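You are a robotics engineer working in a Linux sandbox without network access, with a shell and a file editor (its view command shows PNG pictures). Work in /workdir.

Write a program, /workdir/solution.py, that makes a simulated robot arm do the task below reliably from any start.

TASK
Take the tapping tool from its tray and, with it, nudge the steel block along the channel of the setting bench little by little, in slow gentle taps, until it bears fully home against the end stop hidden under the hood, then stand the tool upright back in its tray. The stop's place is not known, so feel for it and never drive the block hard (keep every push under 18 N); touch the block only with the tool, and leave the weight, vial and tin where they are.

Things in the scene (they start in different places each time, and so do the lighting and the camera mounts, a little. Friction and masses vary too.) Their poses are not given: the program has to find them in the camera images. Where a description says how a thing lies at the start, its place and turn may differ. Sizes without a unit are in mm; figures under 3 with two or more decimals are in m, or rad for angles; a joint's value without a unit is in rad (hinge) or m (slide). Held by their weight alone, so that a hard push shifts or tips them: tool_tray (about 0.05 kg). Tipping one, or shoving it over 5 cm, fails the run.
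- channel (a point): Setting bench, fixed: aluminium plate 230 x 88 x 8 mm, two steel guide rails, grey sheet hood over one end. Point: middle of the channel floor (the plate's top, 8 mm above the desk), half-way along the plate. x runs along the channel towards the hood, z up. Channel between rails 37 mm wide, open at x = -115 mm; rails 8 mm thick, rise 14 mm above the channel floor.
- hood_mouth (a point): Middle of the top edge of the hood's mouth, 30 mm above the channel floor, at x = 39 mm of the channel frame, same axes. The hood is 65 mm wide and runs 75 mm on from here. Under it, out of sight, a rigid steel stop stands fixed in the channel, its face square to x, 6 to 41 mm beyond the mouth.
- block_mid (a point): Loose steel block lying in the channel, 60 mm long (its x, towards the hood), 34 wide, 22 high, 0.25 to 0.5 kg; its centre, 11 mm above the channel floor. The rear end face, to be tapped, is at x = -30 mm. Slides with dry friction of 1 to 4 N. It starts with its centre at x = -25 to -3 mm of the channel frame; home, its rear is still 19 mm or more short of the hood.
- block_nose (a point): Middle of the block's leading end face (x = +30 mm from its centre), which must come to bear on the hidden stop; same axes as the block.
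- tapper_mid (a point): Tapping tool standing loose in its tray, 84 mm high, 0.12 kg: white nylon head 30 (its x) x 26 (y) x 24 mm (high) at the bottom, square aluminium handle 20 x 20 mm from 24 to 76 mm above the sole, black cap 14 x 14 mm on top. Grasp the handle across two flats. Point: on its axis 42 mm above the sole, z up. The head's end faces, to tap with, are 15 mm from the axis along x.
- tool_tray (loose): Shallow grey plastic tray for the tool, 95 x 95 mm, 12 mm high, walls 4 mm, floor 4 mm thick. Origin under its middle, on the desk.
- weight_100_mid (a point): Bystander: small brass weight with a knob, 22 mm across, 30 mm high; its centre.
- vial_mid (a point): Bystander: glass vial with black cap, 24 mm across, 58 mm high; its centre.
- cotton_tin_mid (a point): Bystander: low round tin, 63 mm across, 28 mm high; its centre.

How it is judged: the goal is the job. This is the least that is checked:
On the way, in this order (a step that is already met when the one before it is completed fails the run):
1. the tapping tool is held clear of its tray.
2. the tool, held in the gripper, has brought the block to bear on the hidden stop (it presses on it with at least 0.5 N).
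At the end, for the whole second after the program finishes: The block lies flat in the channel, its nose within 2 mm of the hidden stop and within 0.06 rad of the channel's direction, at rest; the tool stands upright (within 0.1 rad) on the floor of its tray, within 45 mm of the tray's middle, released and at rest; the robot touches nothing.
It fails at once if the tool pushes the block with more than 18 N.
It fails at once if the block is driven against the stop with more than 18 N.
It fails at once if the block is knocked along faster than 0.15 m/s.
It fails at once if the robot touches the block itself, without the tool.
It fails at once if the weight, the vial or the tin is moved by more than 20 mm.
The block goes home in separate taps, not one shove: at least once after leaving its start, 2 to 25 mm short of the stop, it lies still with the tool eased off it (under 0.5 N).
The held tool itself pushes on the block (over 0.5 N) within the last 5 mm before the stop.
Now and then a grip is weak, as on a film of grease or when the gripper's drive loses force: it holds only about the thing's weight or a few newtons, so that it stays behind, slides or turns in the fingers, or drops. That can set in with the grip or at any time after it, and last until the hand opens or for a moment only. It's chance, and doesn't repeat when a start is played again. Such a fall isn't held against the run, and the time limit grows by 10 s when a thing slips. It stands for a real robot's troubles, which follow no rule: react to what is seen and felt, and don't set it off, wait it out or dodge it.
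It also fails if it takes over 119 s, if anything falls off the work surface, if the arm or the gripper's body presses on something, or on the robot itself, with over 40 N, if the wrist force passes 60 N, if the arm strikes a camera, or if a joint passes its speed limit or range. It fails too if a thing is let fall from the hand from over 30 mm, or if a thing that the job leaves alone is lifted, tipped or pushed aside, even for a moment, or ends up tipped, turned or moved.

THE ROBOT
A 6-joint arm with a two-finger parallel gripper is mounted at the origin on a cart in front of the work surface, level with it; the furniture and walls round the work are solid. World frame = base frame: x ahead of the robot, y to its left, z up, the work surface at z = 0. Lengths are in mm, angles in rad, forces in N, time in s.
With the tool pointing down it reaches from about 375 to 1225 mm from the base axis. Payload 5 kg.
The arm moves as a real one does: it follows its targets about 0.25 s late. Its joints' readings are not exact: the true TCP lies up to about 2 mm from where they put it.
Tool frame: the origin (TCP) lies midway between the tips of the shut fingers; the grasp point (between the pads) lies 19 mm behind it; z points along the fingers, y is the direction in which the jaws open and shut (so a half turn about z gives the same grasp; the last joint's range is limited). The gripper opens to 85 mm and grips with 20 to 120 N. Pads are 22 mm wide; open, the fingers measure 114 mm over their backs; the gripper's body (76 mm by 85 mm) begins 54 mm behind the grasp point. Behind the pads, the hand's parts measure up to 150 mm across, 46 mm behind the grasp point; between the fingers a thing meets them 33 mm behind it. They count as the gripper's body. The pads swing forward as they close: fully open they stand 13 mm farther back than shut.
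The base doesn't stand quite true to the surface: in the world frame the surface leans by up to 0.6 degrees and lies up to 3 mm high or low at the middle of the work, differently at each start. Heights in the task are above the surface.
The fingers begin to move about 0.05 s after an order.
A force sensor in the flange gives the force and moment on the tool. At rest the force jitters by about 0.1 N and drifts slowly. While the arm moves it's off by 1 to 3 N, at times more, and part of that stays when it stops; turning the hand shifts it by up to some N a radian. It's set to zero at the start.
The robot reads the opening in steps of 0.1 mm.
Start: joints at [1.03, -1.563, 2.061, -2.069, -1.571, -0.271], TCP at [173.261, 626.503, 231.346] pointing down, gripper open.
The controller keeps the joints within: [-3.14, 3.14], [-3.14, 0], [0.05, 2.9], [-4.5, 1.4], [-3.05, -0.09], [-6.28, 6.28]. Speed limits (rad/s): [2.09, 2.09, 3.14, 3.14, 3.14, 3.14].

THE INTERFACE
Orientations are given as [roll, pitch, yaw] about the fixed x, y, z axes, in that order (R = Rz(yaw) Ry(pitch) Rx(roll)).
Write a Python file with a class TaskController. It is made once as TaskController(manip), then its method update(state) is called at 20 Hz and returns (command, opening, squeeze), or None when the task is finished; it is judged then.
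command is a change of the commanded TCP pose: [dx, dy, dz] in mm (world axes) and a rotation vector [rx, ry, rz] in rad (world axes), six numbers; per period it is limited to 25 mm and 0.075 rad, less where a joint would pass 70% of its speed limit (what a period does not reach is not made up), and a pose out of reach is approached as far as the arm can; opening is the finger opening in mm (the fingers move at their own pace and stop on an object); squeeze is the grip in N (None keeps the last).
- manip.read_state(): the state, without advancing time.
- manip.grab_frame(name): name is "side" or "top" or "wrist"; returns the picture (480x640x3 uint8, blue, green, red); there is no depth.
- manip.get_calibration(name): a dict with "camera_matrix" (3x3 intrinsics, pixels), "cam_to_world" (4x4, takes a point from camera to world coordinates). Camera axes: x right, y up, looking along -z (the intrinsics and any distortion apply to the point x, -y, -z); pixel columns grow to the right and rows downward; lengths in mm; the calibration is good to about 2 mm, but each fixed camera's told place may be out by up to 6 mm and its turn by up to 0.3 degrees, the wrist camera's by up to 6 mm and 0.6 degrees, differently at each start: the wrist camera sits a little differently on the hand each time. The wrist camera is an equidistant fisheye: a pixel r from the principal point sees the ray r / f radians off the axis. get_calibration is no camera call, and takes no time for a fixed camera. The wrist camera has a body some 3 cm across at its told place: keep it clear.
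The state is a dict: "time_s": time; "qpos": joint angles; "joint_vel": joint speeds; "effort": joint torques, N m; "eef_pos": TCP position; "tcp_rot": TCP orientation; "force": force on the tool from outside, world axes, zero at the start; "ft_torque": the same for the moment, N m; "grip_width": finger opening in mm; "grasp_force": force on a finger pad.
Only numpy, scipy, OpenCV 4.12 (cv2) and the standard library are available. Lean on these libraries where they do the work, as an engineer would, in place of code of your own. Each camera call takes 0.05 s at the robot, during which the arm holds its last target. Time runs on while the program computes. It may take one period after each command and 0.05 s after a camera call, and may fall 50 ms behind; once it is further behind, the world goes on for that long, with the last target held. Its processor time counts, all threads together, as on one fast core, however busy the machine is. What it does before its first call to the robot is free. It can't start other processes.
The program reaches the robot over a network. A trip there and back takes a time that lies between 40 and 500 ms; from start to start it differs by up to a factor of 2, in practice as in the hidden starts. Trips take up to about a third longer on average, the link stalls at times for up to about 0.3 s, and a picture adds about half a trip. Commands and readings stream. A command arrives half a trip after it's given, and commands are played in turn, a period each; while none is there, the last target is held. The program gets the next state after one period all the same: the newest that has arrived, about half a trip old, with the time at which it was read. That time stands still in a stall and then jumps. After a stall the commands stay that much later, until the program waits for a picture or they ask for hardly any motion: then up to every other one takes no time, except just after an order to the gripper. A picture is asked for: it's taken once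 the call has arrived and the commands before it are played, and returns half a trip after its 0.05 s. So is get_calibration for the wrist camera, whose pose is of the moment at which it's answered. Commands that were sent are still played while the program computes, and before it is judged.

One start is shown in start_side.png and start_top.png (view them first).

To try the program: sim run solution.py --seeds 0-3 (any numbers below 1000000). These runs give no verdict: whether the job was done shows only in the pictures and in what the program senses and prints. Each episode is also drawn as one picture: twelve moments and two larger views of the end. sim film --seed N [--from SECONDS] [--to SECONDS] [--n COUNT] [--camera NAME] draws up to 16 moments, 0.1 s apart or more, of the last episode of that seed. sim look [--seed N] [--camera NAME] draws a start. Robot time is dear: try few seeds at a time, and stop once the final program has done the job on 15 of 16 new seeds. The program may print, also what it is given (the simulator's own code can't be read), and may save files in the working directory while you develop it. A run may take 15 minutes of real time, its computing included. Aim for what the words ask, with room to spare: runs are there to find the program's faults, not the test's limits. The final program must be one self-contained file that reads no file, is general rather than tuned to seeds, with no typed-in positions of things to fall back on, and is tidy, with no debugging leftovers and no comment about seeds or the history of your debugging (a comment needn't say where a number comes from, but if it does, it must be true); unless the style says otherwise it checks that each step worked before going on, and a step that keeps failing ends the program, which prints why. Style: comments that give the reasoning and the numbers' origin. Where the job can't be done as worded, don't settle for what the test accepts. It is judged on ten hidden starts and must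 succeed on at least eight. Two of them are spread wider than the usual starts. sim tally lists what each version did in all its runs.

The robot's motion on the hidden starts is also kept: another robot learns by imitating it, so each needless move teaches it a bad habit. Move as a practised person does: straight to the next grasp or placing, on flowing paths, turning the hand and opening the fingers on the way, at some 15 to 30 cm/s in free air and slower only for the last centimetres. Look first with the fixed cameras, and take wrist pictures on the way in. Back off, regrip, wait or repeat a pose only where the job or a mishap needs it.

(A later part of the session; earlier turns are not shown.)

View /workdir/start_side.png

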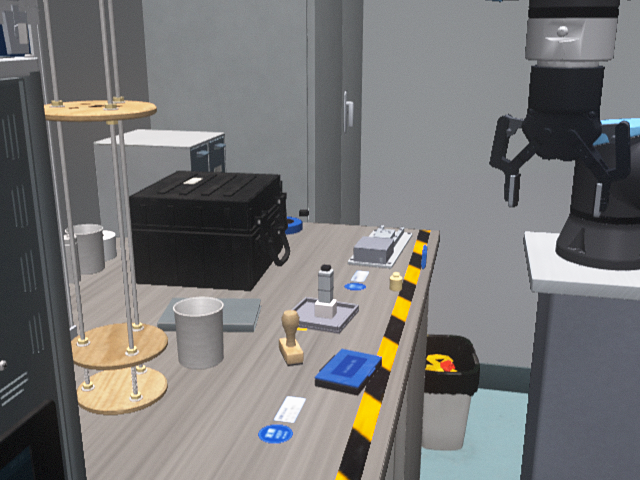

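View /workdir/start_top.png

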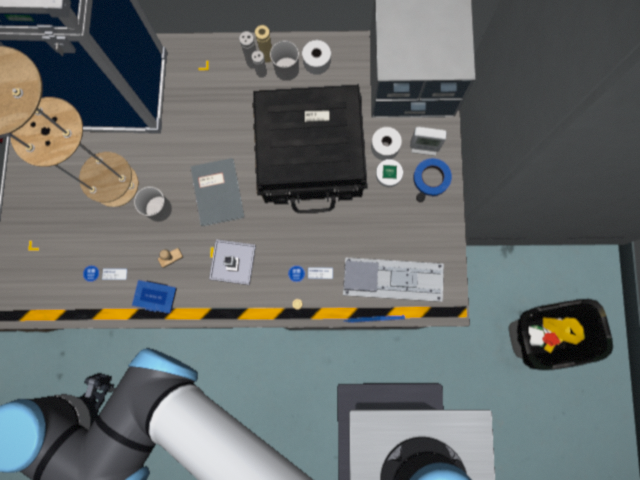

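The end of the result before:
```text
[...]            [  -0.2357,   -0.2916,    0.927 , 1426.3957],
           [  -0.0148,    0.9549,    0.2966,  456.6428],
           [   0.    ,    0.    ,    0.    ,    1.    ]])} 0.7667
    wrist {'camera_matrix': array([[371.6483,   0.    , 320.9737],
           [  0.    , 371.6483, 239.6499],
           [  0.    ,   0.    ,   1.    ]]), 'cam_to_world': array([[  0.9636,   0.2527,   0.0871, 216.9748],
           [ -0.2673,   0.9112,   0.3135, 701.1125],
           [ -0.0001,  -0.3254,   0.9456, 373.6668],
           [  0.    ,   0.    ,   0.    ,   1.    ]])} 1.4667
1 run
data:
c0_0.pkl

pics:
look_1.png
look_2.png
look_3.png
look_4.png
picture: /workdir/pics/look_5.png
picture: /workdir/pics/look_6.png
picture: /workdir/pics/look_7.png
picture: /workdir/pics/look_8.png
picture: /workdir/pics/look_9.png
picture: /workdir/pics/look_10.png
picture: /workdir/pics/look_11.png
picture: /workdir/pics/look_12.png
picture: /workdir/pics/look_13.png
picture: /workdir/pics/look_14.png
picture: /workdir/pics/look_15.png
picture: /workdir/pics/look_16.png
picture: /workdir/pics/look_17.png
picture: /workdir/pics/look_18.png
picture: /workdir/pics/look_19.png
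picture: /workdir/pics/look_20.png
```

```bash
cd /workdir; python3 -c "
import cv2,numpy as np
ims=[cv2.imread(f'pics/look_{i}.png') for i in range(5,21)]
print(ims[0].shape)
c=[cv2.resize(i[170:350,160:500],None,fx=1.5,fy=1.5,interpolation=cv2.INTER_CUBIC) for i in ims]
cv2.imwrite('data/m.png',np.vstack([np.hstack(c[i*4:i*4+4]) for i in range(4)]))
cv2.imwrite('data/m2.png',cv2.resize(ims[0][200:340,190:470],None,fx=5,fy=5,interpolation=cv2.INTER_CUBIC))
"
```

View /workdir/data/m.png

View /workdir/data/m2.png

```text
(480, 640, 3)
```

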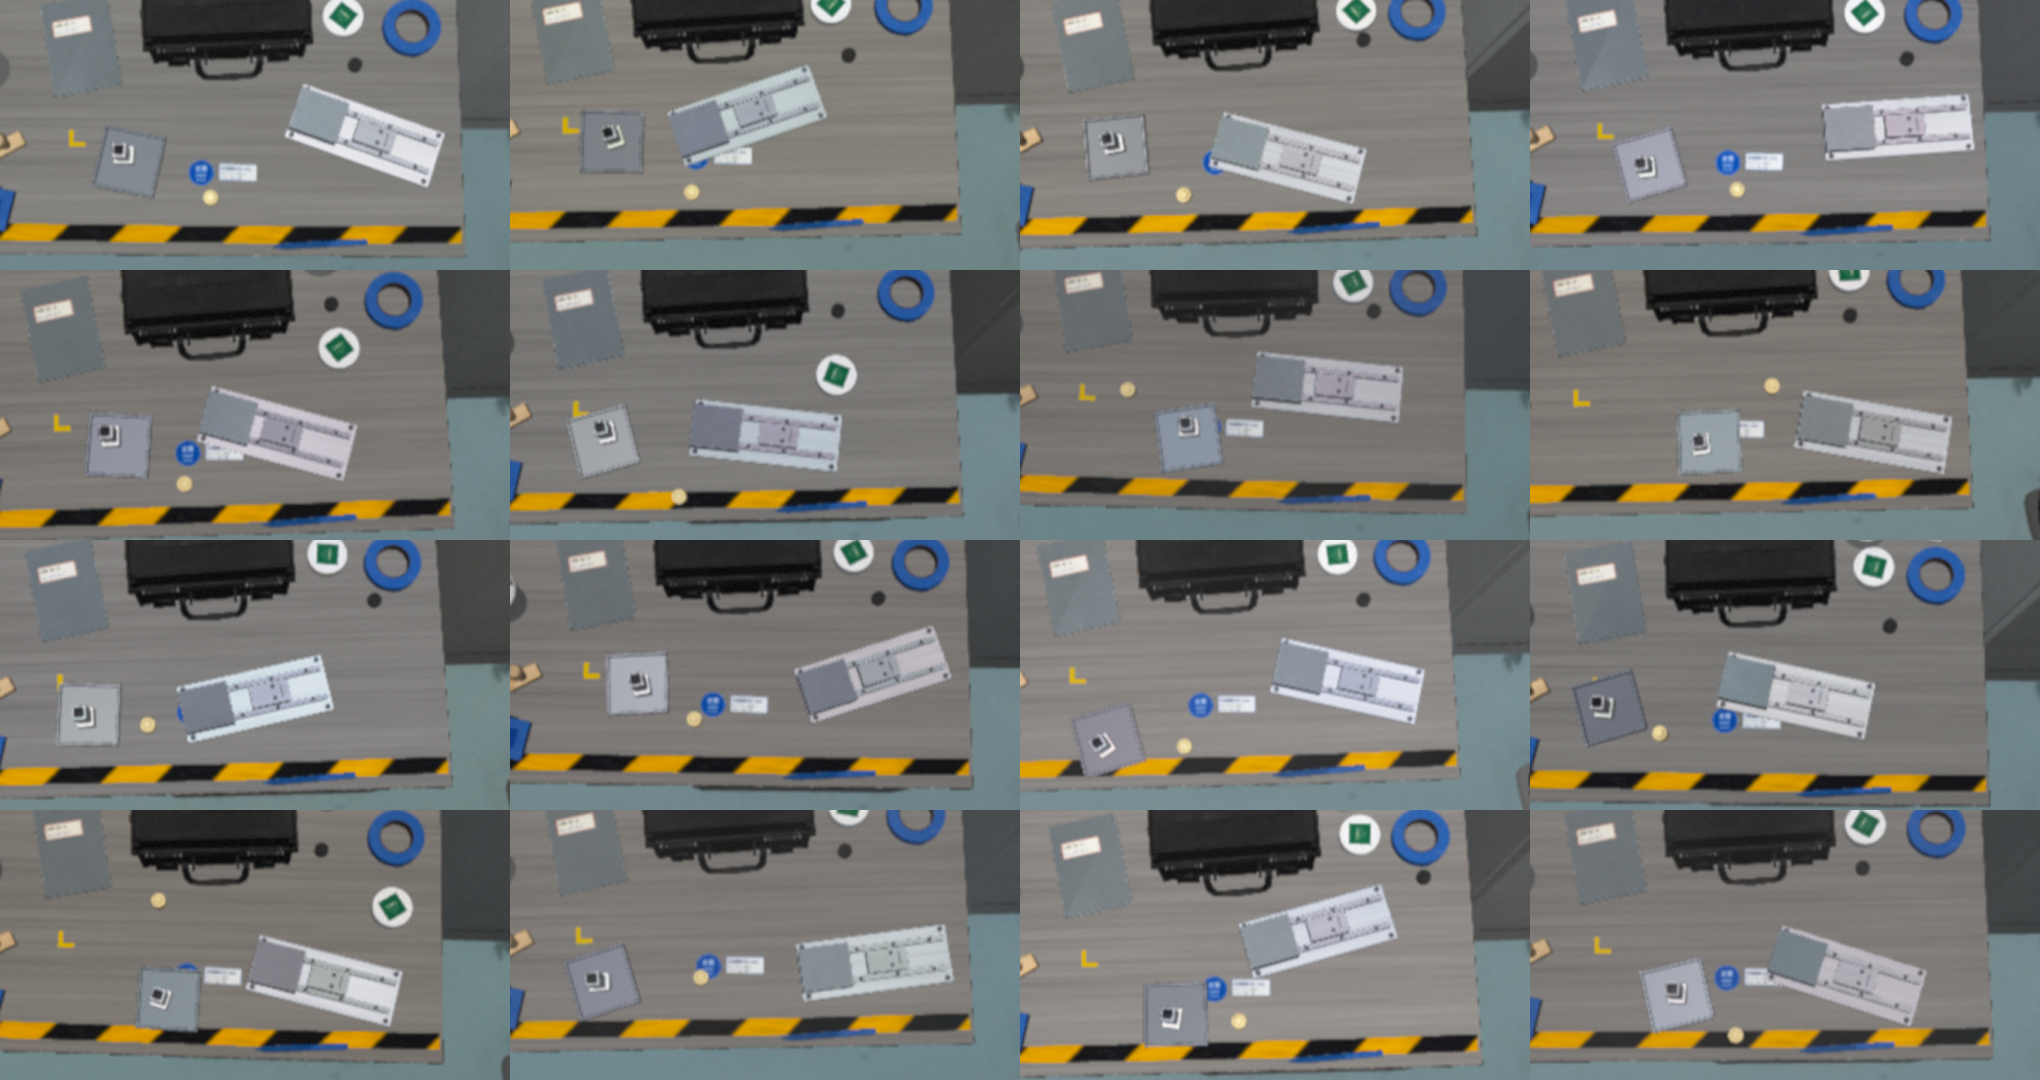

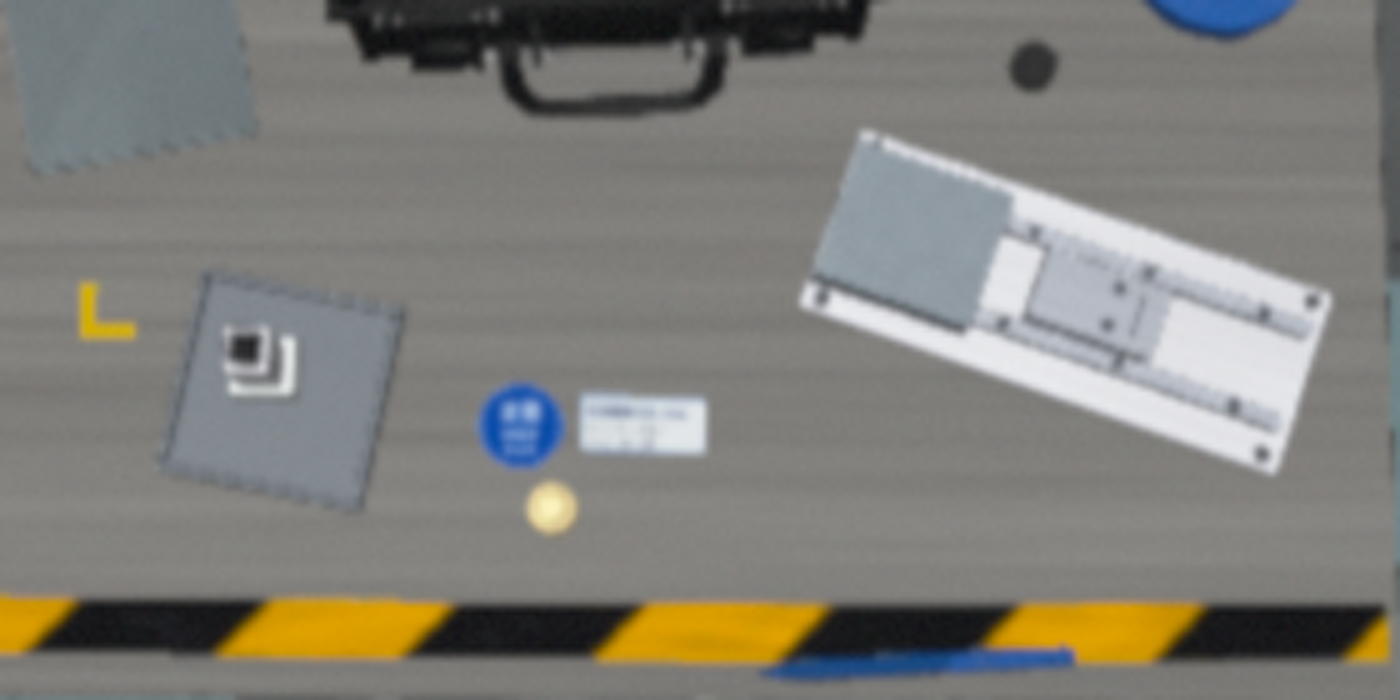

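```bash
cd /workdir; for s in $(seq 16 39); do sim look --seed $s --camera top >/dev/null; done; python3 -c "
import cv2,numpy as np
ims=[cv2.imread(f'pics/look_{i}.png') for i in range(21,45)]
c=[cv2.resize(i[150:350,150:500],None,fx=1.3,fy=1.3,interpolation=cv2.INTER_CUBIC) for i in ims]
cv2.imwrite('data/m.png',np.vstack([np.hstack(c[i*4:i*4+4]) for i in range(6)]))
"
cat > dev/coarse.py <<'E'
import numpy as np, cv2
def proj(cal,P):
    T=cal['cam_to_world'];K=cal['camera_matrix']
    c=(P-T[:3,3])@T[:3,:3]*[1,-1,-1]
    return c[...,:2]/c[...,2:]*[K[0,0],K[1,1]]+K[:2,2]
X=np.arange(330,900,2.);Y=np.arange(-250,800,2.)
def plan(img,cal,z):
    g=np.stack(np.meshgrid(X,Y,[z],indexing='ij'),-1)[:,:,0]
    uv=proj(cal,g).astype(np.float32)
    return cv2.remap(img,uv[...,0],uv[...,1],cv2.INTER_LINEAR,borderMode=cv2.BORDER_REPLICATE)
def find(img,cal):
    g=img.min(2).astype(np.float32)
    p=plan(g,cal,10)
    a=np.arange(-66,67)*2.; u,v=np.meshgrid(a,a,indexing='ij'); best=(-1,)
    for th in np.radians(np.arange(0,360,4)):
        x=u*np.cos(th)+v*np.sin(th); y=-u*np.sin(th)+v*np.cos(th)
        t=np.zeros_like(u,np.float32)
        pl=(abs(x)<115)&(abs(y)<44); hood=(x>39)&(x<114)&(abs(y)<33); ring=(abs(x)<127)&(abs(y)<56)
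        t[pl]=1;t[hood]=.3;t[ring]-=t[ring].mean()
        r=cv2.matchTemplate(np.minimum(p,200).clip(100),t,cv2.TM_CCORR)
        _,m,_,l=cv2.minMaxLoc(r)
        if m>best[0]:best=(m,X[l[1]+66],Y[l[0]+66],th)
    p=plan(img.max(2).astype(np.float32),cal,84)
    c=cv2.GaussianBlur(p,(0,0),1)
    cl=cv2.morphologyEx(c,cv2.MORPH_CLOSE,np.ones((9,9)))-c
    cl=cl*(c<80)
    _,m,_,l=cv2.minMaxLoc(cl)
    return best,(m,X[l[1]],Y[l[0]])
if __name__=='__main__':
    import pickle
    cal=pickle.load(open('data/c0_0.pkl','rb'))['top'][1]
    for i in range(5,45):
        b,t=find(cv2.imread(f'pics/look_{i}.png'),cal); print(i-5,np.round(b,2),np.round(t))
E
python3 dev/coarse.py
```

View /workdir/data/m.png

```text
0 [ 8.451517e+04  5.000000e+02 -4.200000e+01  4.400000e+00] [128. 764.  68.]
1 [6.568778e+04 5.560000e+02 2.240000e+02 1.880000e+00] [120. 794.  94.]
2 [8.489836e+04 4.900000e+02 1.800000e+02 1.330000e+00] [136. 782.  92.]
3 [ 8.391079e+04  5.440000e+02 -5.000000e+01  4.820000e+00] [131. 780.  78.]
4 [6.934899e+04 4.800000e+02 1.640000e+02 1.330000e+00] [120. 754.  96.]
5 [6.884853e+04 4.780000e+02 1.980000e+02 1.470000e+00] [129. 764.  88.]
6 [7.173697e+04 5.520000e+02 1.180000e+02 1.470000e+00] [101. 780.  86.]
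7 [7.207941e+04 4.820000e+02 6.200000e+01 1.400000e+00] [130. 790. 106.]
8 [8.645756e+04 4.880000e+02 1.980000e+02 1.820000e+00] [127. 766.  96.]
9 [7.395738e+04 5.260000e+02 3.200000e+01 1.880000e+00] [125. 768.  66.]
10 [7.176193e+04 5.160000e+02 8.800000e+01 1.330000e+00] [ 158.  330. -250.]
11 [8.852069e+04 4.940000e+02 1.820000e+02 1.330000e+00] [117. 750.  76.]
12 [9.302984e+04 4.700000e+02 9.200000e+01 1.330000e+00] [128. 764.  88.]
13 [ 7.71727e+04  5.06000e+02 -4.40000e+01  4.82000e+00] [109. 796.  76.]
14 [6.871939e+04 5.680000e+02 6.000000e+01 5.030000e+00] [128. 760.  84.]
15 [6.983616e+04 4.760000e+02 1.040000e+02 1.260000e+00] [108. 776.  78.]
16 [7.077253e+04 5.200000e+02 1.520000e+02 1.470000e+00] [133. 776.  78.]
17 [5.216159e+04 5.500000e+02 1.220000e+02 1.470000e+00] [ 99. 792.  82.]
18 [ 8.055299e+04  5.280000e+02 -3.400000e+01  4.470000e+00] [120. 770.  78.]
19 [7.86322e+04 5.00000e+02 5.60000e+01 1.26000e+00] [126. 766.  92.]
20 [6.125423e+04 5.140000e+02 1.420000e+02 1.260000e+00] [108. 776. 100.]
21 [5.731052e+04 4.640000e+02 9.200000e+01 1.260000e+00] [108. 748.  90.]
22 [6.872398e+04 5.300000e+02 7.400000e+01 1.260000e+00] [127. 750.  78.]
23 [9.649523e+04 5.000000e+02 2.480000e+02 1.260000e+00] [135. 774.  98.]
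24 [ 8.350731e+04  5.520000e+02 -5.600000e+01  4.750000e+00] [138. 786.  70.]
25 [6.038908e+04 5.500000e+02 1.000000e+02 1.470000e+00] [104. 774.  94.]
26 [6.942891e+04 4.620000e+02 7.800000e+01 4.960000e+00] [124. 766.  90.]
27 [ 7.826283e+04  5.420000e+02 -2.600000e+01  4.680000e+00] [143. 778.  96.]
28 [9.236145e+04 5.080000e+02 1.180000e+02 1.610000e+00] [128. 774. 108.]
29 [8.541552e+04 4.700000e+02 1.320000e+02 1.400000e+00] [126. 752.  78.]
30 [7.27462e+04 4.62000e+02 1.60000e+02 1.61000e+00] [126. 776.  74.]
31 [6.484352e+04 4.660000e+02 4.800000e+01 1.540000e+00] [134. 770.  90.]
32 [8.217277e+04 4.840000e+02 2.200000e+02 1.470000e+00] [120. 766.  92.]
33 [5.722459e+04 7.660000e+02 7.400000e+01 7.000000e-02] [129. 748.  72.]
34 [7.546281e+04 5.280000e+02 4.600000e+01 1.680000e+00] [107. 792.  92.]
35 [6.143874e+04 5.160000e+02 1.140000e+02 1.880000e+00] [ 97. 768.  88.]
36 [6.648019e+04 5.300000e+02 1.540000e+02 1.540000e+00] [108. 758.  72.]
37 [8.235188e+04 5.500000e+02 1.000000e+02 1.750000e+00] [125. 758.  76.]
38 [5.416089e+04 4.620000e+02 1.600000e+01 4.820000e+00] [ 99. 760.  76.]
39 [8.569898e+04 5.680000e+02 2.600000e+01 1.470000e+00] [ 153.  330. -244.]
```

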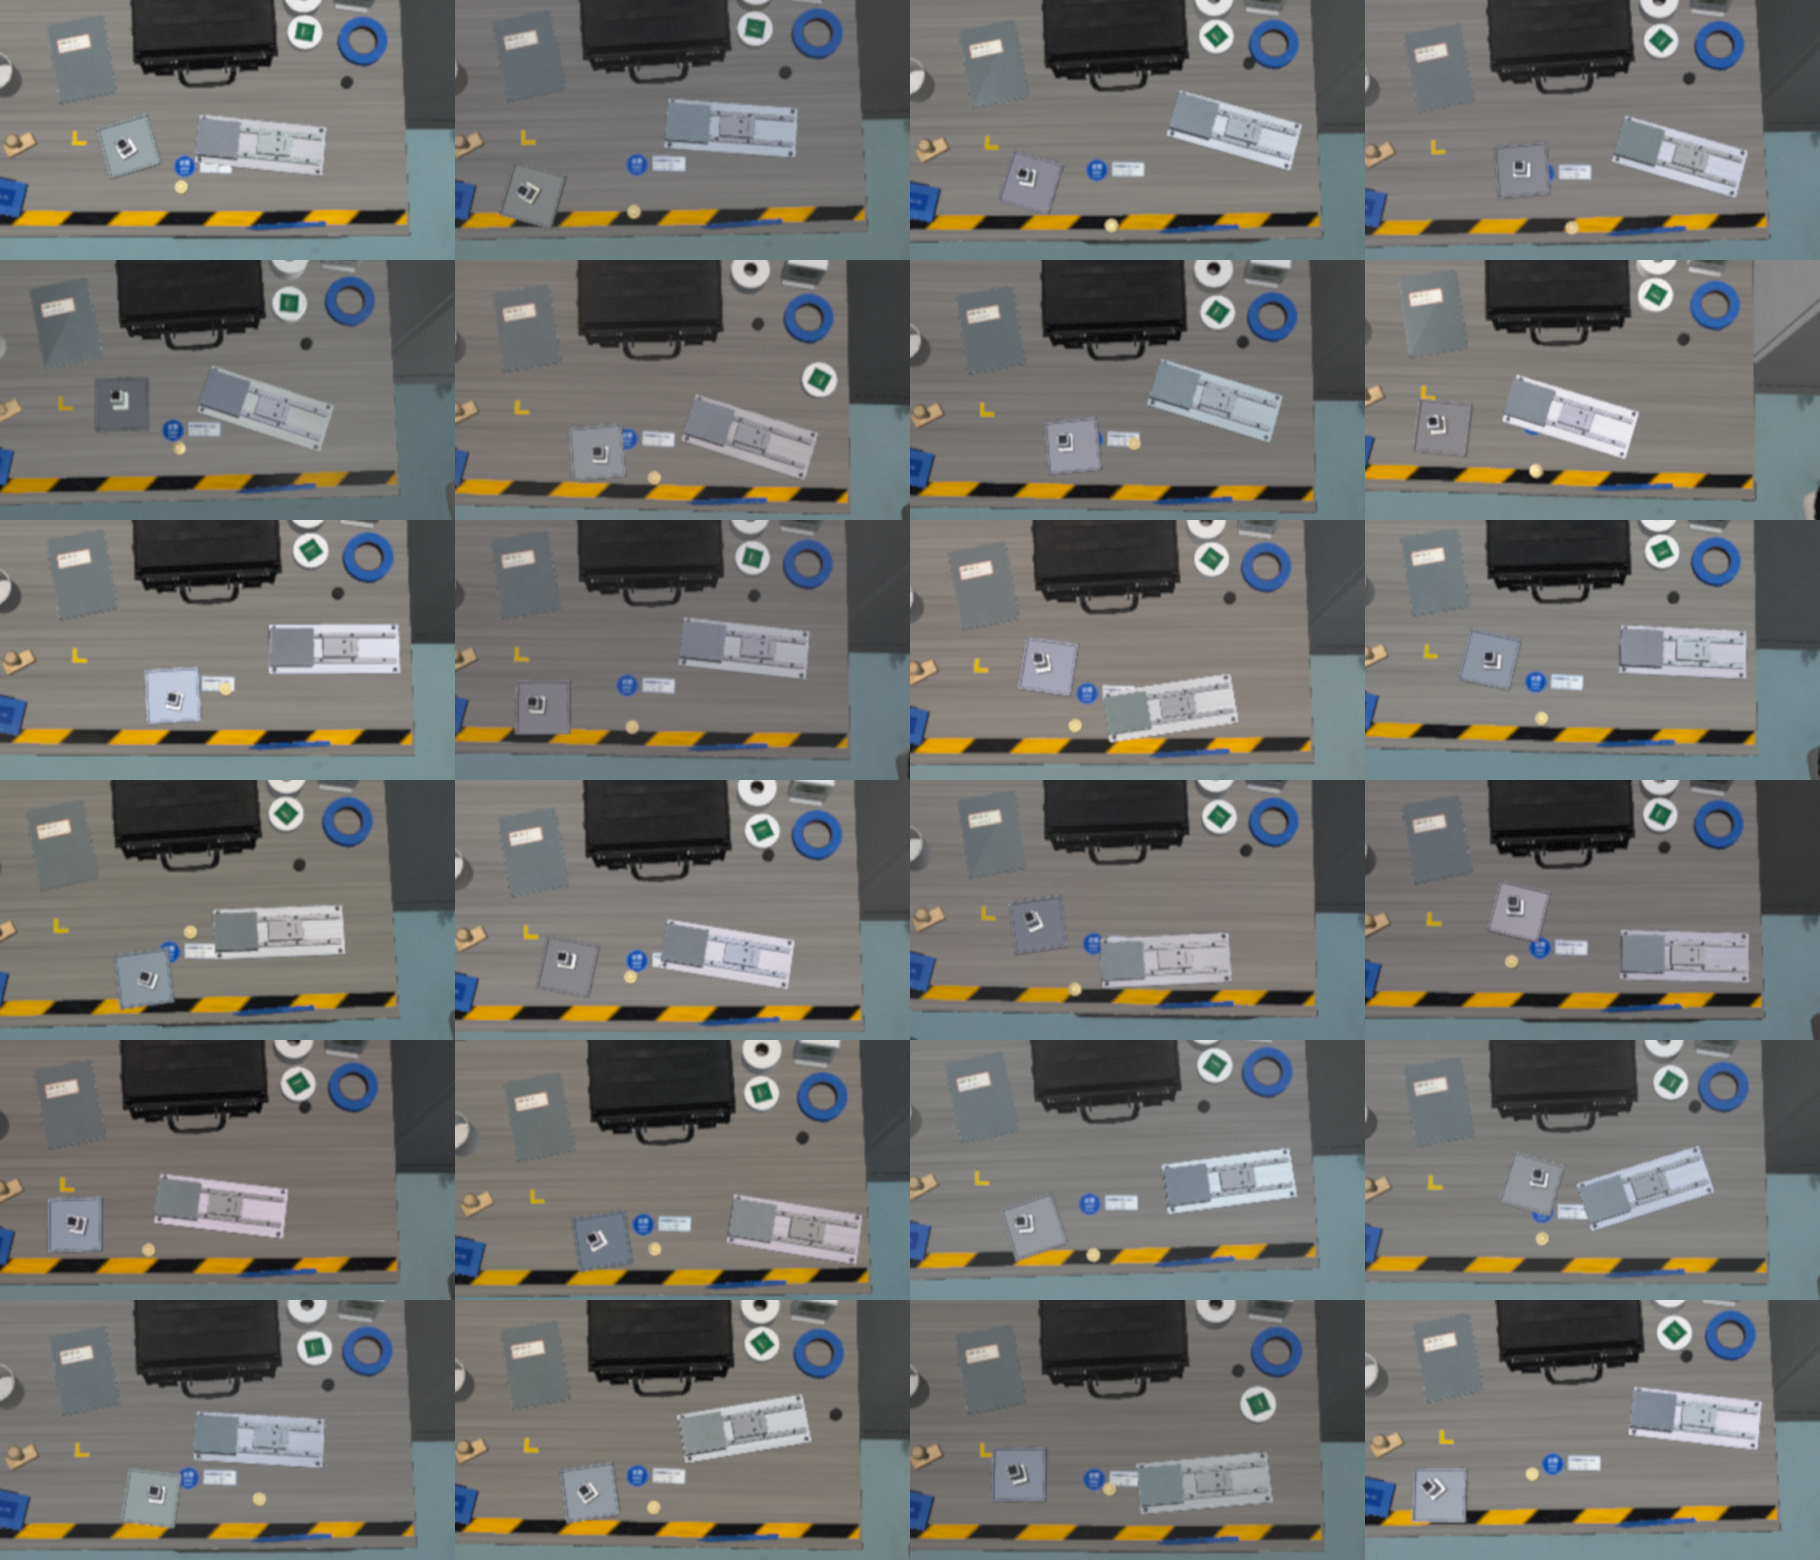

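```bash
cd /workdir; cat > dev/exp1.py <<'E'
import numpy as np, cv2, pickle
from scipy.spatial.transform import Rotation as Ro
def down(y): return Ro.from_euler('xyz',[np.pi,0,y])
def back(cal,uv,z):
    T=cal['cam_to_world'];K=cal['camera_matrix']
    d=T[:3,:3]@[(uv[0]-K[0,2])/K[0,0],-(uv[1]-K[1,2])/K[1,1],-1]
    return T[:3,3]+d*(z-T[2,3])/d[2]
class TaskController:
    def __init__(s,m): s.m=m; s.g=None; s.log=[]; s.pics=[]; s.op=85
    def update(s,st):
        s.st=st
        if s.g is None:
            s.p=st['eef_pos'].copy(); s.r=Ro.from_euler('xyz',st['tcp_rot']); s.g=s.run()
        c=next(s.g,None)
        s.log.append((st,s.p.copy(),s.r.as_rotvec()))
        if c is None: pickle.dump((s.log,s.pics),open('/workdir/data/e1.pkl','wb'))
        return c
    def go(s,p,r,T):
        n=int(T*20);p0,r0=s.p.copy(),s.r;w=(r*r0.inv()).as_rotvec()
        for i in range(1,n+1):
            t=i/n;t=t*t*(3-2*t)
            q=p0+(p-p0)*t;rr=Ro.from_rotvec(w*t)*r0
            c=np.r_[q-s.p,(rr*s.r.inv()).as_rotvec()];s.p,s.r=q,rr
            yield c,s.op,60
    def wait(s,T):
        for i in range(int(T*20)): yield np.zeros(6),s.op,60
    def pic(s,n='wrist'):
        a=s.m.read_state();im=s.m.grab_frame(n);b=s.m.read_state();c=s.m.get_calibration(n)
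        s.pics.append((n,im,c,a,b,s.m.read_state()))
    def run(s):
        cal=s.m.get_calibration('top'); s.pic('top')
        t=back(cal,(239,269.6),84); b=back(cal,(403.4,260.4),8)
        e=back(cal,(190+833/5,200+217/5),8)-back(cal,(190+1303/5,200+383/5),8); by=np.arctan2(e[1],e[0])
        print(t,b,by); t[2]=0;b[2]=0
        ex=e/np.linalg.norm(e)
        for p,y,T in [(t+[0,0,150],1.57,2.5),(t+[0,0,110],1.57,.6),(t+[0,0,110],.6,1.2),(t+[0,0,110],2.6,2.),(b+[0,0,120]-70*ex,by,2.8),(b+[0,0,70]-70*ex,by,.7),(b+[0,0,90],by+1.2,1.6),(b+[0,0,90],by-1.0,2.4)]:
            yield from s.go(p,down(y),T); yield from s.wait(.7); s.pic()
        for o in (45,20):
            s.op=o; yield from s.wait(1); s.pic()
E
sim run dev/exp1.py --seeds 0; python3 -c "
import pickle,cv2,numpy as np
l,p=pickle.load(open('data/e1.pkl','rb'))
c=[q[1] for q in p[1:]]
cv2.imwrite('data/m.png',np.vstack([np.hstack([c[0],c[1],c[2]]),np.hstack([c[4],c[5],c[6]]),np.hstack([c[7],c[8],c[9]])]))
"
```

View /workdir/data/m.png

```text
seed 0: ran (30.74 s)
  peaks (forces smoothed over 0.04 s; joint_speed as a share of its limit): {'wrist_N': 0.62, 'joint_speed': 0.47}
  printed:
    [489.82791906 394.977724    84.        ] [522.19191864  28.40853843   8.        ] 1.227075376426934
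seed 0 drawn, picture: /workdir/pics/film_2_0.png
1 run
```

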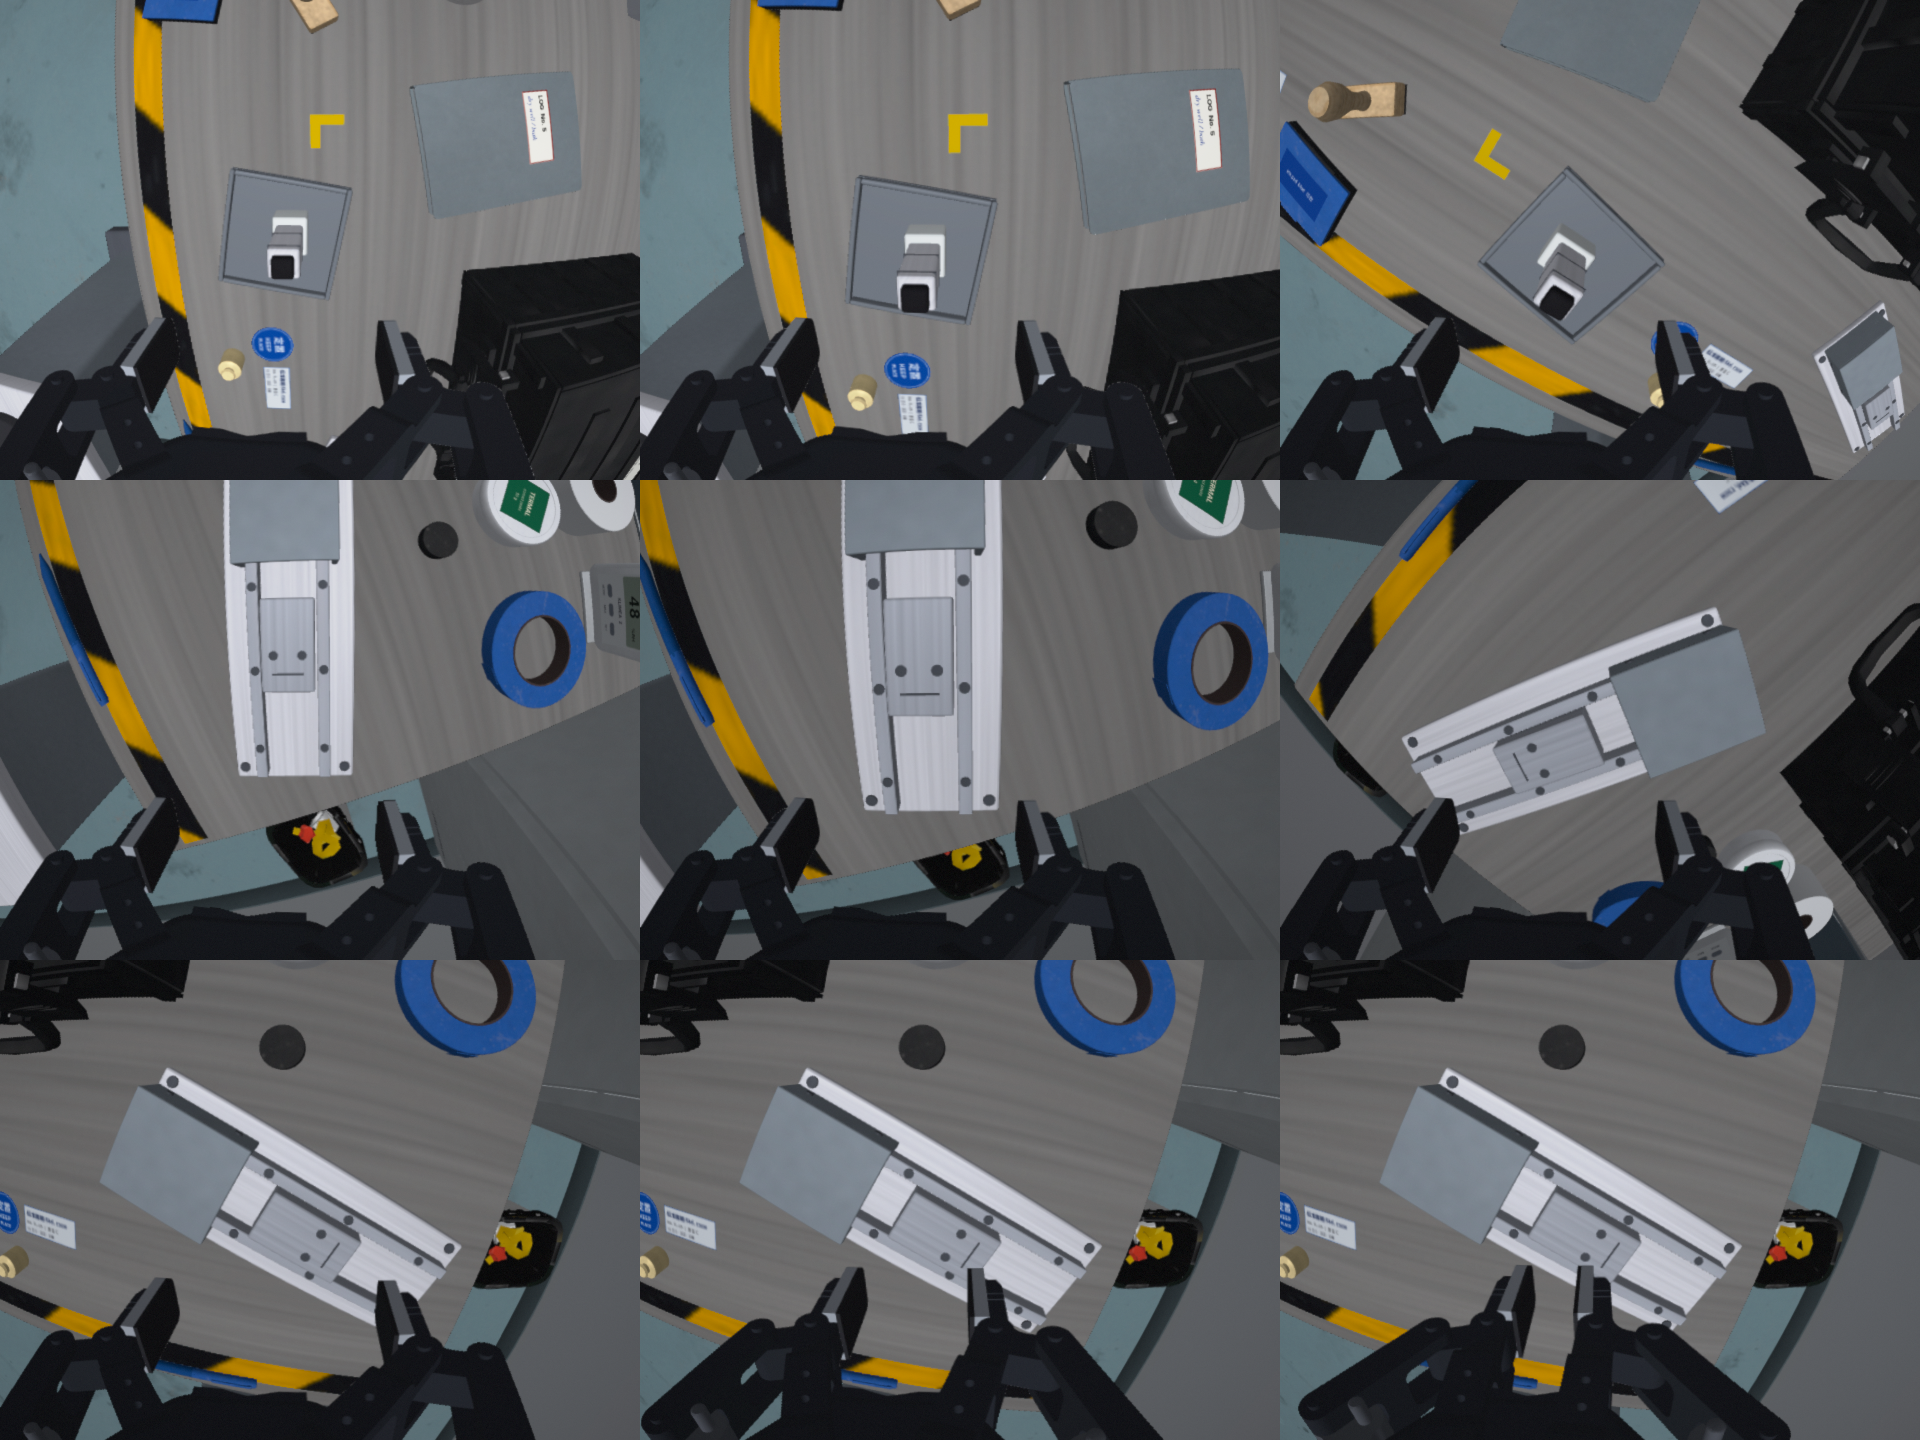

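```bash
cd /workdir; python3 -c "
import pickle,cv2,numpy as np
from scipy.spatial.transform import Rotation as Ro
np.set_printoptions(precision=2,suppress=True,linewidth=200)
l,p=pickle.load(open('data/e1.pkl','rb'))
c=[q[1] for q in p[1:]]
z=lambda i:cv2.resize(i,None,fx=4,fy=4,interpolation=cv2.INTER_CUBIC)
g=lambda i:(255*(i/255.)**.6).astype(np.uint8)
cv2.imwrite('data/m.png',np.vstack([np.hstack([z(c[1][160:330,190:370]),z(c[2][170:340,200:380])]),z(g(c[4][300:430,100:460]))]))
for n,im,cal,a,b,d in p[1:]:
    R=Ro.from_euler('xyz',b['tcp_rot']).as_matrix();T=cal['cam_to_world']
    print(a['time_s'],b['time_s'],d['time_s'],R.T@(T[:3,3]-b['eef_pos']),Ro.from_matrix(R.T@T[:3,:3]).as_euler('xyz',True))
for i,(s,q,r) in enumerate(l[:130]):
    if i%2==0:print(i,round(s['time_s'],2),q,s['eef_pos']-q,s['force'],s['ft_torque'])
print([ (round(s['time_s'],2),s['grip_width']) for s,q,r in l[-42:]])
"
```

View /workdir/data/m.png

```text
3.475 4.0167 4.325 [  83.57   22.27 -142.3 ] [161.    -0.01  90.04]
5.6667 6.1583 6.4083 [  83.58   22.23 -142.24] [161.    -0.01  90.04]
8.3167 8.7417 9.0 [  83.57   22.27 -142.33] [161.01  -0.01  90.05]
11.6167 12.1333 12.4 [  83.56   22.25 -142.33] [161.    -0.01  90.04]
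15.875 16.3833 16.6917 [  83.58   22.22 -142.31] [161.    -0.01  90.04]
18.0917 18.5667 18.85 [  83.58   22.25 -142.29] [161.    -0.01  90.04]
21.1167 21.5917 21.8833 [  83.6    22.25 -142.3 ] [161.01  -0.01  90.03]
24.9667 25.3583 25.6583 [  83.55   22.31 -142.32] [161.    -0.01  90.08]
26.6417 27.2083 27.5417 [  83.55   22.27 -142.29] [161.    -0.01  90.05]
28.4167 29.0583 29.3167 [  83.57   22.26 -142.32] [161.01  -0.01  90.04]
0 0.0 [173.64 626.2  231.23] [-0.37  0.27  0.1 ] [0. 0. 0.] [-0. -0.  0.]
2 0.39 [176.54 624.07 230.48] [-3.32  2.43  0.87] [0.08 0.09 0.02] [0.   0.   0.01]
4 0.47 [182.12 619.99 229.05] [-8.86  6.49  2.28] [ 0.05 -0.13 -0.33] [0.   0.   0.01]
6 0.57 [190.14 614.13 226.99] [-16.87  12.38   4.39] [ 0.08  0.11 -0.26] [-0.  0.  0.]
8 0.69 [200.34 606.67 224.37] [-27.03  19.8    6.96] [-0.31  0.05  0.18] [0.01 0.01 0.  ]
10 0.81 [212.48 597.79 221.25] [-38.56  28.23   9.95] [-0.39  0.11  0.16] [0.04 0.04 0.  ]
12 0.88 [226.33 587.66 217.69] [-50.95  37.31  13.15] [-0.88  0.32  0.18] [ 0.04  0.05 -0.  ]
14 1.02 [241.64 576.47 213.76] [-60.9   44.65  15.73] [-0.58  0.49 -0.2 ] [ 0.05  0.06 -0.01]
16 1.11 [258.16 564.39 209.51] [-71.63  52.54  18.48] [-0.67  0.88 -0.24] [0.05 0.06 0.  ]
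18 1.18 [275.66 551.6  205.02] [-83.7   61.38  21.54] [-0.8   0.06  0.03] [ 0.05  0.07 -0.  ]
20 1.26 [293.88 538.27 200.34] [-93.8   68.84  24.14] [-1.07  0.62  0.28] [0.04 0.06 0.  ]
22 1.42 [312.59 524.59 195.53] [-93.32  68.69  24.1 ] [-1.38  0.84 -0.48] [ 0.04  0.06 -0.01]
24 1.51 [331.54 510.73 190.66] [-99.23  73.15  25.61] [-0.41  0.98 -0.3 ] [0.03 0.06 0.  ]
26 1.62 [350.5  496.87 185.79] [-101.32   74.79   26.15] [-1.32  0.82  0.49] [ 0.03  0.05 -0.  ]
28 1.69 [369.21 483.18 180.99] [-107.56   79.44   27.81] [-1.33  0.28 -0.53] [ 0.03  0.06 -0.01]
30 1.77 [387.43 469.86 176.31] [-111.32   82.29   28.75] [-1.54  1.53 -0.01] [ 0.02  0.06 -0.  ]
32 1.9 [404.93 457.06 171.81] [-106.23   78.65   27.44] [-0.93  0.47  0.05] [0.01 0.05 0.  ]
34 1.97 [421.45 444.98 167.57] [-110.36   81.77   28.55] [-0.75  0.06 -0.12] [ 0.02  0.05 -0.  ]
36 2.12 [436.76 433.79 163.63] [-97.6   72.5   25.25] [-2.22  0.38  0.65] [0.02 0.06 0.01]
38 2.17 [450.6  423.66 160.08] [-102.11   75.76   26.38] [-2.16  0.57 -0.33] [ 0.02  0.05 -0.01]
40 2.27 [462.75 414.78 156.96] [-95.74  71.11  24.79] [-2.05  0.75  0.65] [0.   0.06 0.  ]
42 2.4 [472.95 407.32 154.34] [-82.04  61.02  21.21] [-1.87  0.67 -0.51] [0.01 0.05 0.  ]
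44 2.52 [480.96 401.46 152.28] [-70.29  52.34  18.18] [-1.98 -0.04 -0.17] [-0.04 -0.    0.  ]
46 2.62 [486.55 397.38 150.84] [-61.52  45.75  15.92] [-2.13  0.43 -0.17] [0.   0.06 0.  ]
48 2.67 [489.45 395.25 150.1 ] [-56.74  42.13  14.66] [-2.07  0.9  -0.29] [0.02 0.06 0.  ]
50 2.77 [489.83 394.98 150.  ] [-45.28  33.72  11.75] [-1.56  1.6  -0.75] [ 0.    0.05 -0.  ]
52 2.91 [489.83 394.98 150.  ] [-28.69  21.45   7.43] [-1.82 -0.26 -0.06] [-0.01  0.05  0.  ]
54 2.99 [489.83 394.98 150.  ] [-20.37  15.31   5.3 ] [-2.51 -0.21 -0.18] [-0.01  0.06  0.01]
56 3.12 [489.83 394.98 150.  ] [-10.54   7.97   2.73] [-1.89  0.07 -0.43] [-0.02  0.05 -0.  ]
58 3.19 [489.83 394.98 150.  ] [-6.44  4.89  1.66] [-2.23 -0.24 -0.04] [-0.02  0.03  0.  ]
60 3.27 [489.83 394.98 150.  ] [-3.69  2.81  0.96] [-2.14  0.43  0.38] [-0.01  0.05  0.01]
62 3.4 [489.83 394.98 150.  ] [-1.24  0.99  0.35] [-2.81  0.32  0.14] [-0.01  0.08  0.01]
64 3.48 [489.83 394.98 149.21] [-0.67  0.53  0.98] [-2.76  0.55  0.19] [0.01 0.09 0.01]
66 4.5 [489.83 394.98 143.75] [-0.    0.05  6.27] [-2.78  0.69  0.11] [ 0.02  0.1  -0.  ]
68 4.55 [489.83 394.98 134.95] [-0.01  0.02 15.04] [-2.91  0.82  0.18] [0.02 0.1  0.  ]
70 4.7 [489.83 394.98 125.05] [ 0.    0.01 24.97] [-3.12  0.96  0.02] [0.02 0.11 0.  ]
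72 4.79 [489.83 394.98 116.25] [ 0.01  0.04 33.56] [-3.08  0.43  0.16] [0.02 0.11 0.01]
74 4.87 [489.83 394.98 110.79] [ 0.07  0.09 38.  ] [-2.82  0.26  0.54] [0.02 0.08 0.01]
76 4.98 [489.83 394.98 110.  ] [ 0.14  0.08 34.95] [-2.13  0.37  0.63] [0.01 0.09 0.  ]
78 5.09 [489.83 394.98 110.  ] [ 0.07  0.06 29.56] [-2.5   0.37  0.31] [0.01 0.09 0.  ]
80 5.2 [489.83 394.98 110.  ] [ 0.13  0.09 22.54] [-2.57 -0.22  0.08] [0.01 0.08 0.01]
82 5.28 [489.83 394.98 110.  ] [ 0.15  0.1  16.79] [-2.42 -0.17  0.22] [0.   0.08 0.  ]
84 5.38 [489.83 394.98 110.  ] [0.03 0.04 8.98] [-2.14  0.65  0.31] [0.02 0.09 0.  ]
86 5.47 [489.83 394.98 110.  ] [-0.03 -0.01  4.56] [-2.52  0.21  0.11] [0.   0.09 0.  ]
88 5.59 [489.83 394.98 110.  ] [-0.03 -0.    1.78] [-2.95  0.37  0.11] [ 0.    0.09 -0.  ]
90 5.67 [489.83 394.98 110.  ] [-0.05  0.    0.95] [-2.24  0.23  0.66] [0.   0.09 0.01]
92 6.51 [489.83 394.98 110.  ] [-0.02  0.04 -0.01] [-2.45  0.15  0.35] [0.01 0.09 0.01]
94 6.59 [489.83 394.98 110.  ] [-0.01  0.04  0.01] [-2.21  0.5   0.17] [0.   0.08 0.  ]
96 6.67 [489.83 394.98 110.  ] [0.02 0.03 0.05] [-2.34  0.34  0.5 ] [0.01 0.08 0.01]
98 6.82 [489.83 394.98 110.  ] [0.01 0.03 0.01] [-2.07  0.37  0.11] [0.01 0.08 0.01]
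100 6.91 [489.83 394.98 110.  ] [0.01 0.03 0.03] [-2.61  0.61  0.49] [0.01 0.09 0.01]
102 7.01 [489.83 394.98 110.  ] [0.03 0.03 0.04] [-2.17 -0.04  0.54] [0.   0.07 0.  ]
104 7.12 [489.83 394.98 110.  ] [0.01 0.   0.02] [-1.78  0.64  0.77] [0.02 0.06 0.01]
106 7.22 [489.83 394.98 110.  ] [-0.01  0.03  0.  ] [-1.26  0.69  0.25] [0.02 0.04 0.01]
108 7.32 [489.83 394.98 110.  ] [0.   0.02 0.01] [-0.1   0.16  0.48] [-0.    0.01  0.  ]
110 7.36 [489.83 394.98 110.  ] [0.02 0.03 0.02] [0.31 0.06 0.6 ] [0.   0.   0.01]
112 7.5 [489.83 394.98 110.  ] [0.02 0.06 0.04] [ 1.42 -0.14  0.8 ] [ 0.   -0.04 -0.01]
114 7.62 [489.83 394.98 110.  ] [-0.02  0.05  0.01] [ 2.41 -0.6   0.33] [-0.02 -0.09 -0.02]
116 7.72 [489.83 394.98 110.  ] [0.02 0.02 0.02] [ 3.43 -0.82  0.22] [-0.04 -0.11 -0.02]
118 7.8 [489.83 394.98 110.  ] [-0.01  0.02  0.01] [ 4.01 -1.18  0.47] [-0.05 -0.12 -0.03]
120 7.88 [489.83 394.98 110.  ] [-0.01  0.05  0.04] [ 4.11 -2.1   0.95] [-0.08 -0.14 -0.03]
122 7.99 [489.83 394.98 110.  ] [-0.    0.02  0.01] [ 4.09 -2.89  0.33] [-0.09 -0.15 -0.04]
124 8.06 [489.83 394.98 110.  ] [0.01 0.04 0.04] [ 5.01 -2.35  0.11] [-0.09 -0.17 -0.04]
126 8.2 [489.83 394.98 110.  ] [0.01 0.04 0.  ] [ 4.94 -2.75  0.41] [-0.09 -0.16 -0.05]
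128 8.32 [489.83 394.98 110.  ] [-0.01  0.04  0.03] [ 4.84 -2.6   0.67] [-0.09 -0.16 -0.04]
[(24.94, 84.972), (24.97, 84.972), (25.73, 84.972), (25.77, 84.972), (25.78, 84.972), (25.78, 84.972), (25.78, 84.972), (25.98, 84.972), (26.01, 84.972), (26.06, 84.972), (26.13, 84.972), (26.18, 81.61399999999999), (26.22, 77.234), (26.27, 70.518), (26.34, 59.86), (26.38, 53.582), (26.41, 49.785999999999994), (26.46, 45.260000000000005), (26.52, 44.968), (26.57, 44.968), (26.59, 44.968), (26.64, 44.968), (27.59, 44.968), (27.64, 44.968), (27.69, 44.968), (27.74, 44.968), (27.79, 44.968), (27.85, 43.653999999999996), (27.9, 36.646), (27.93, 31.682000000000002), (27.93, 31.682000000000002), (27.97, 26.718), (28.02, 20.586), (28.14, 20.002), (28.19, 20.002), (28.24, 20.002), (28.28, 20.002), (28.33, 20.002), (28.37, 20.002), (28.42, 20.002), (28.42, 20.002), (28.42, 20.002)]
```

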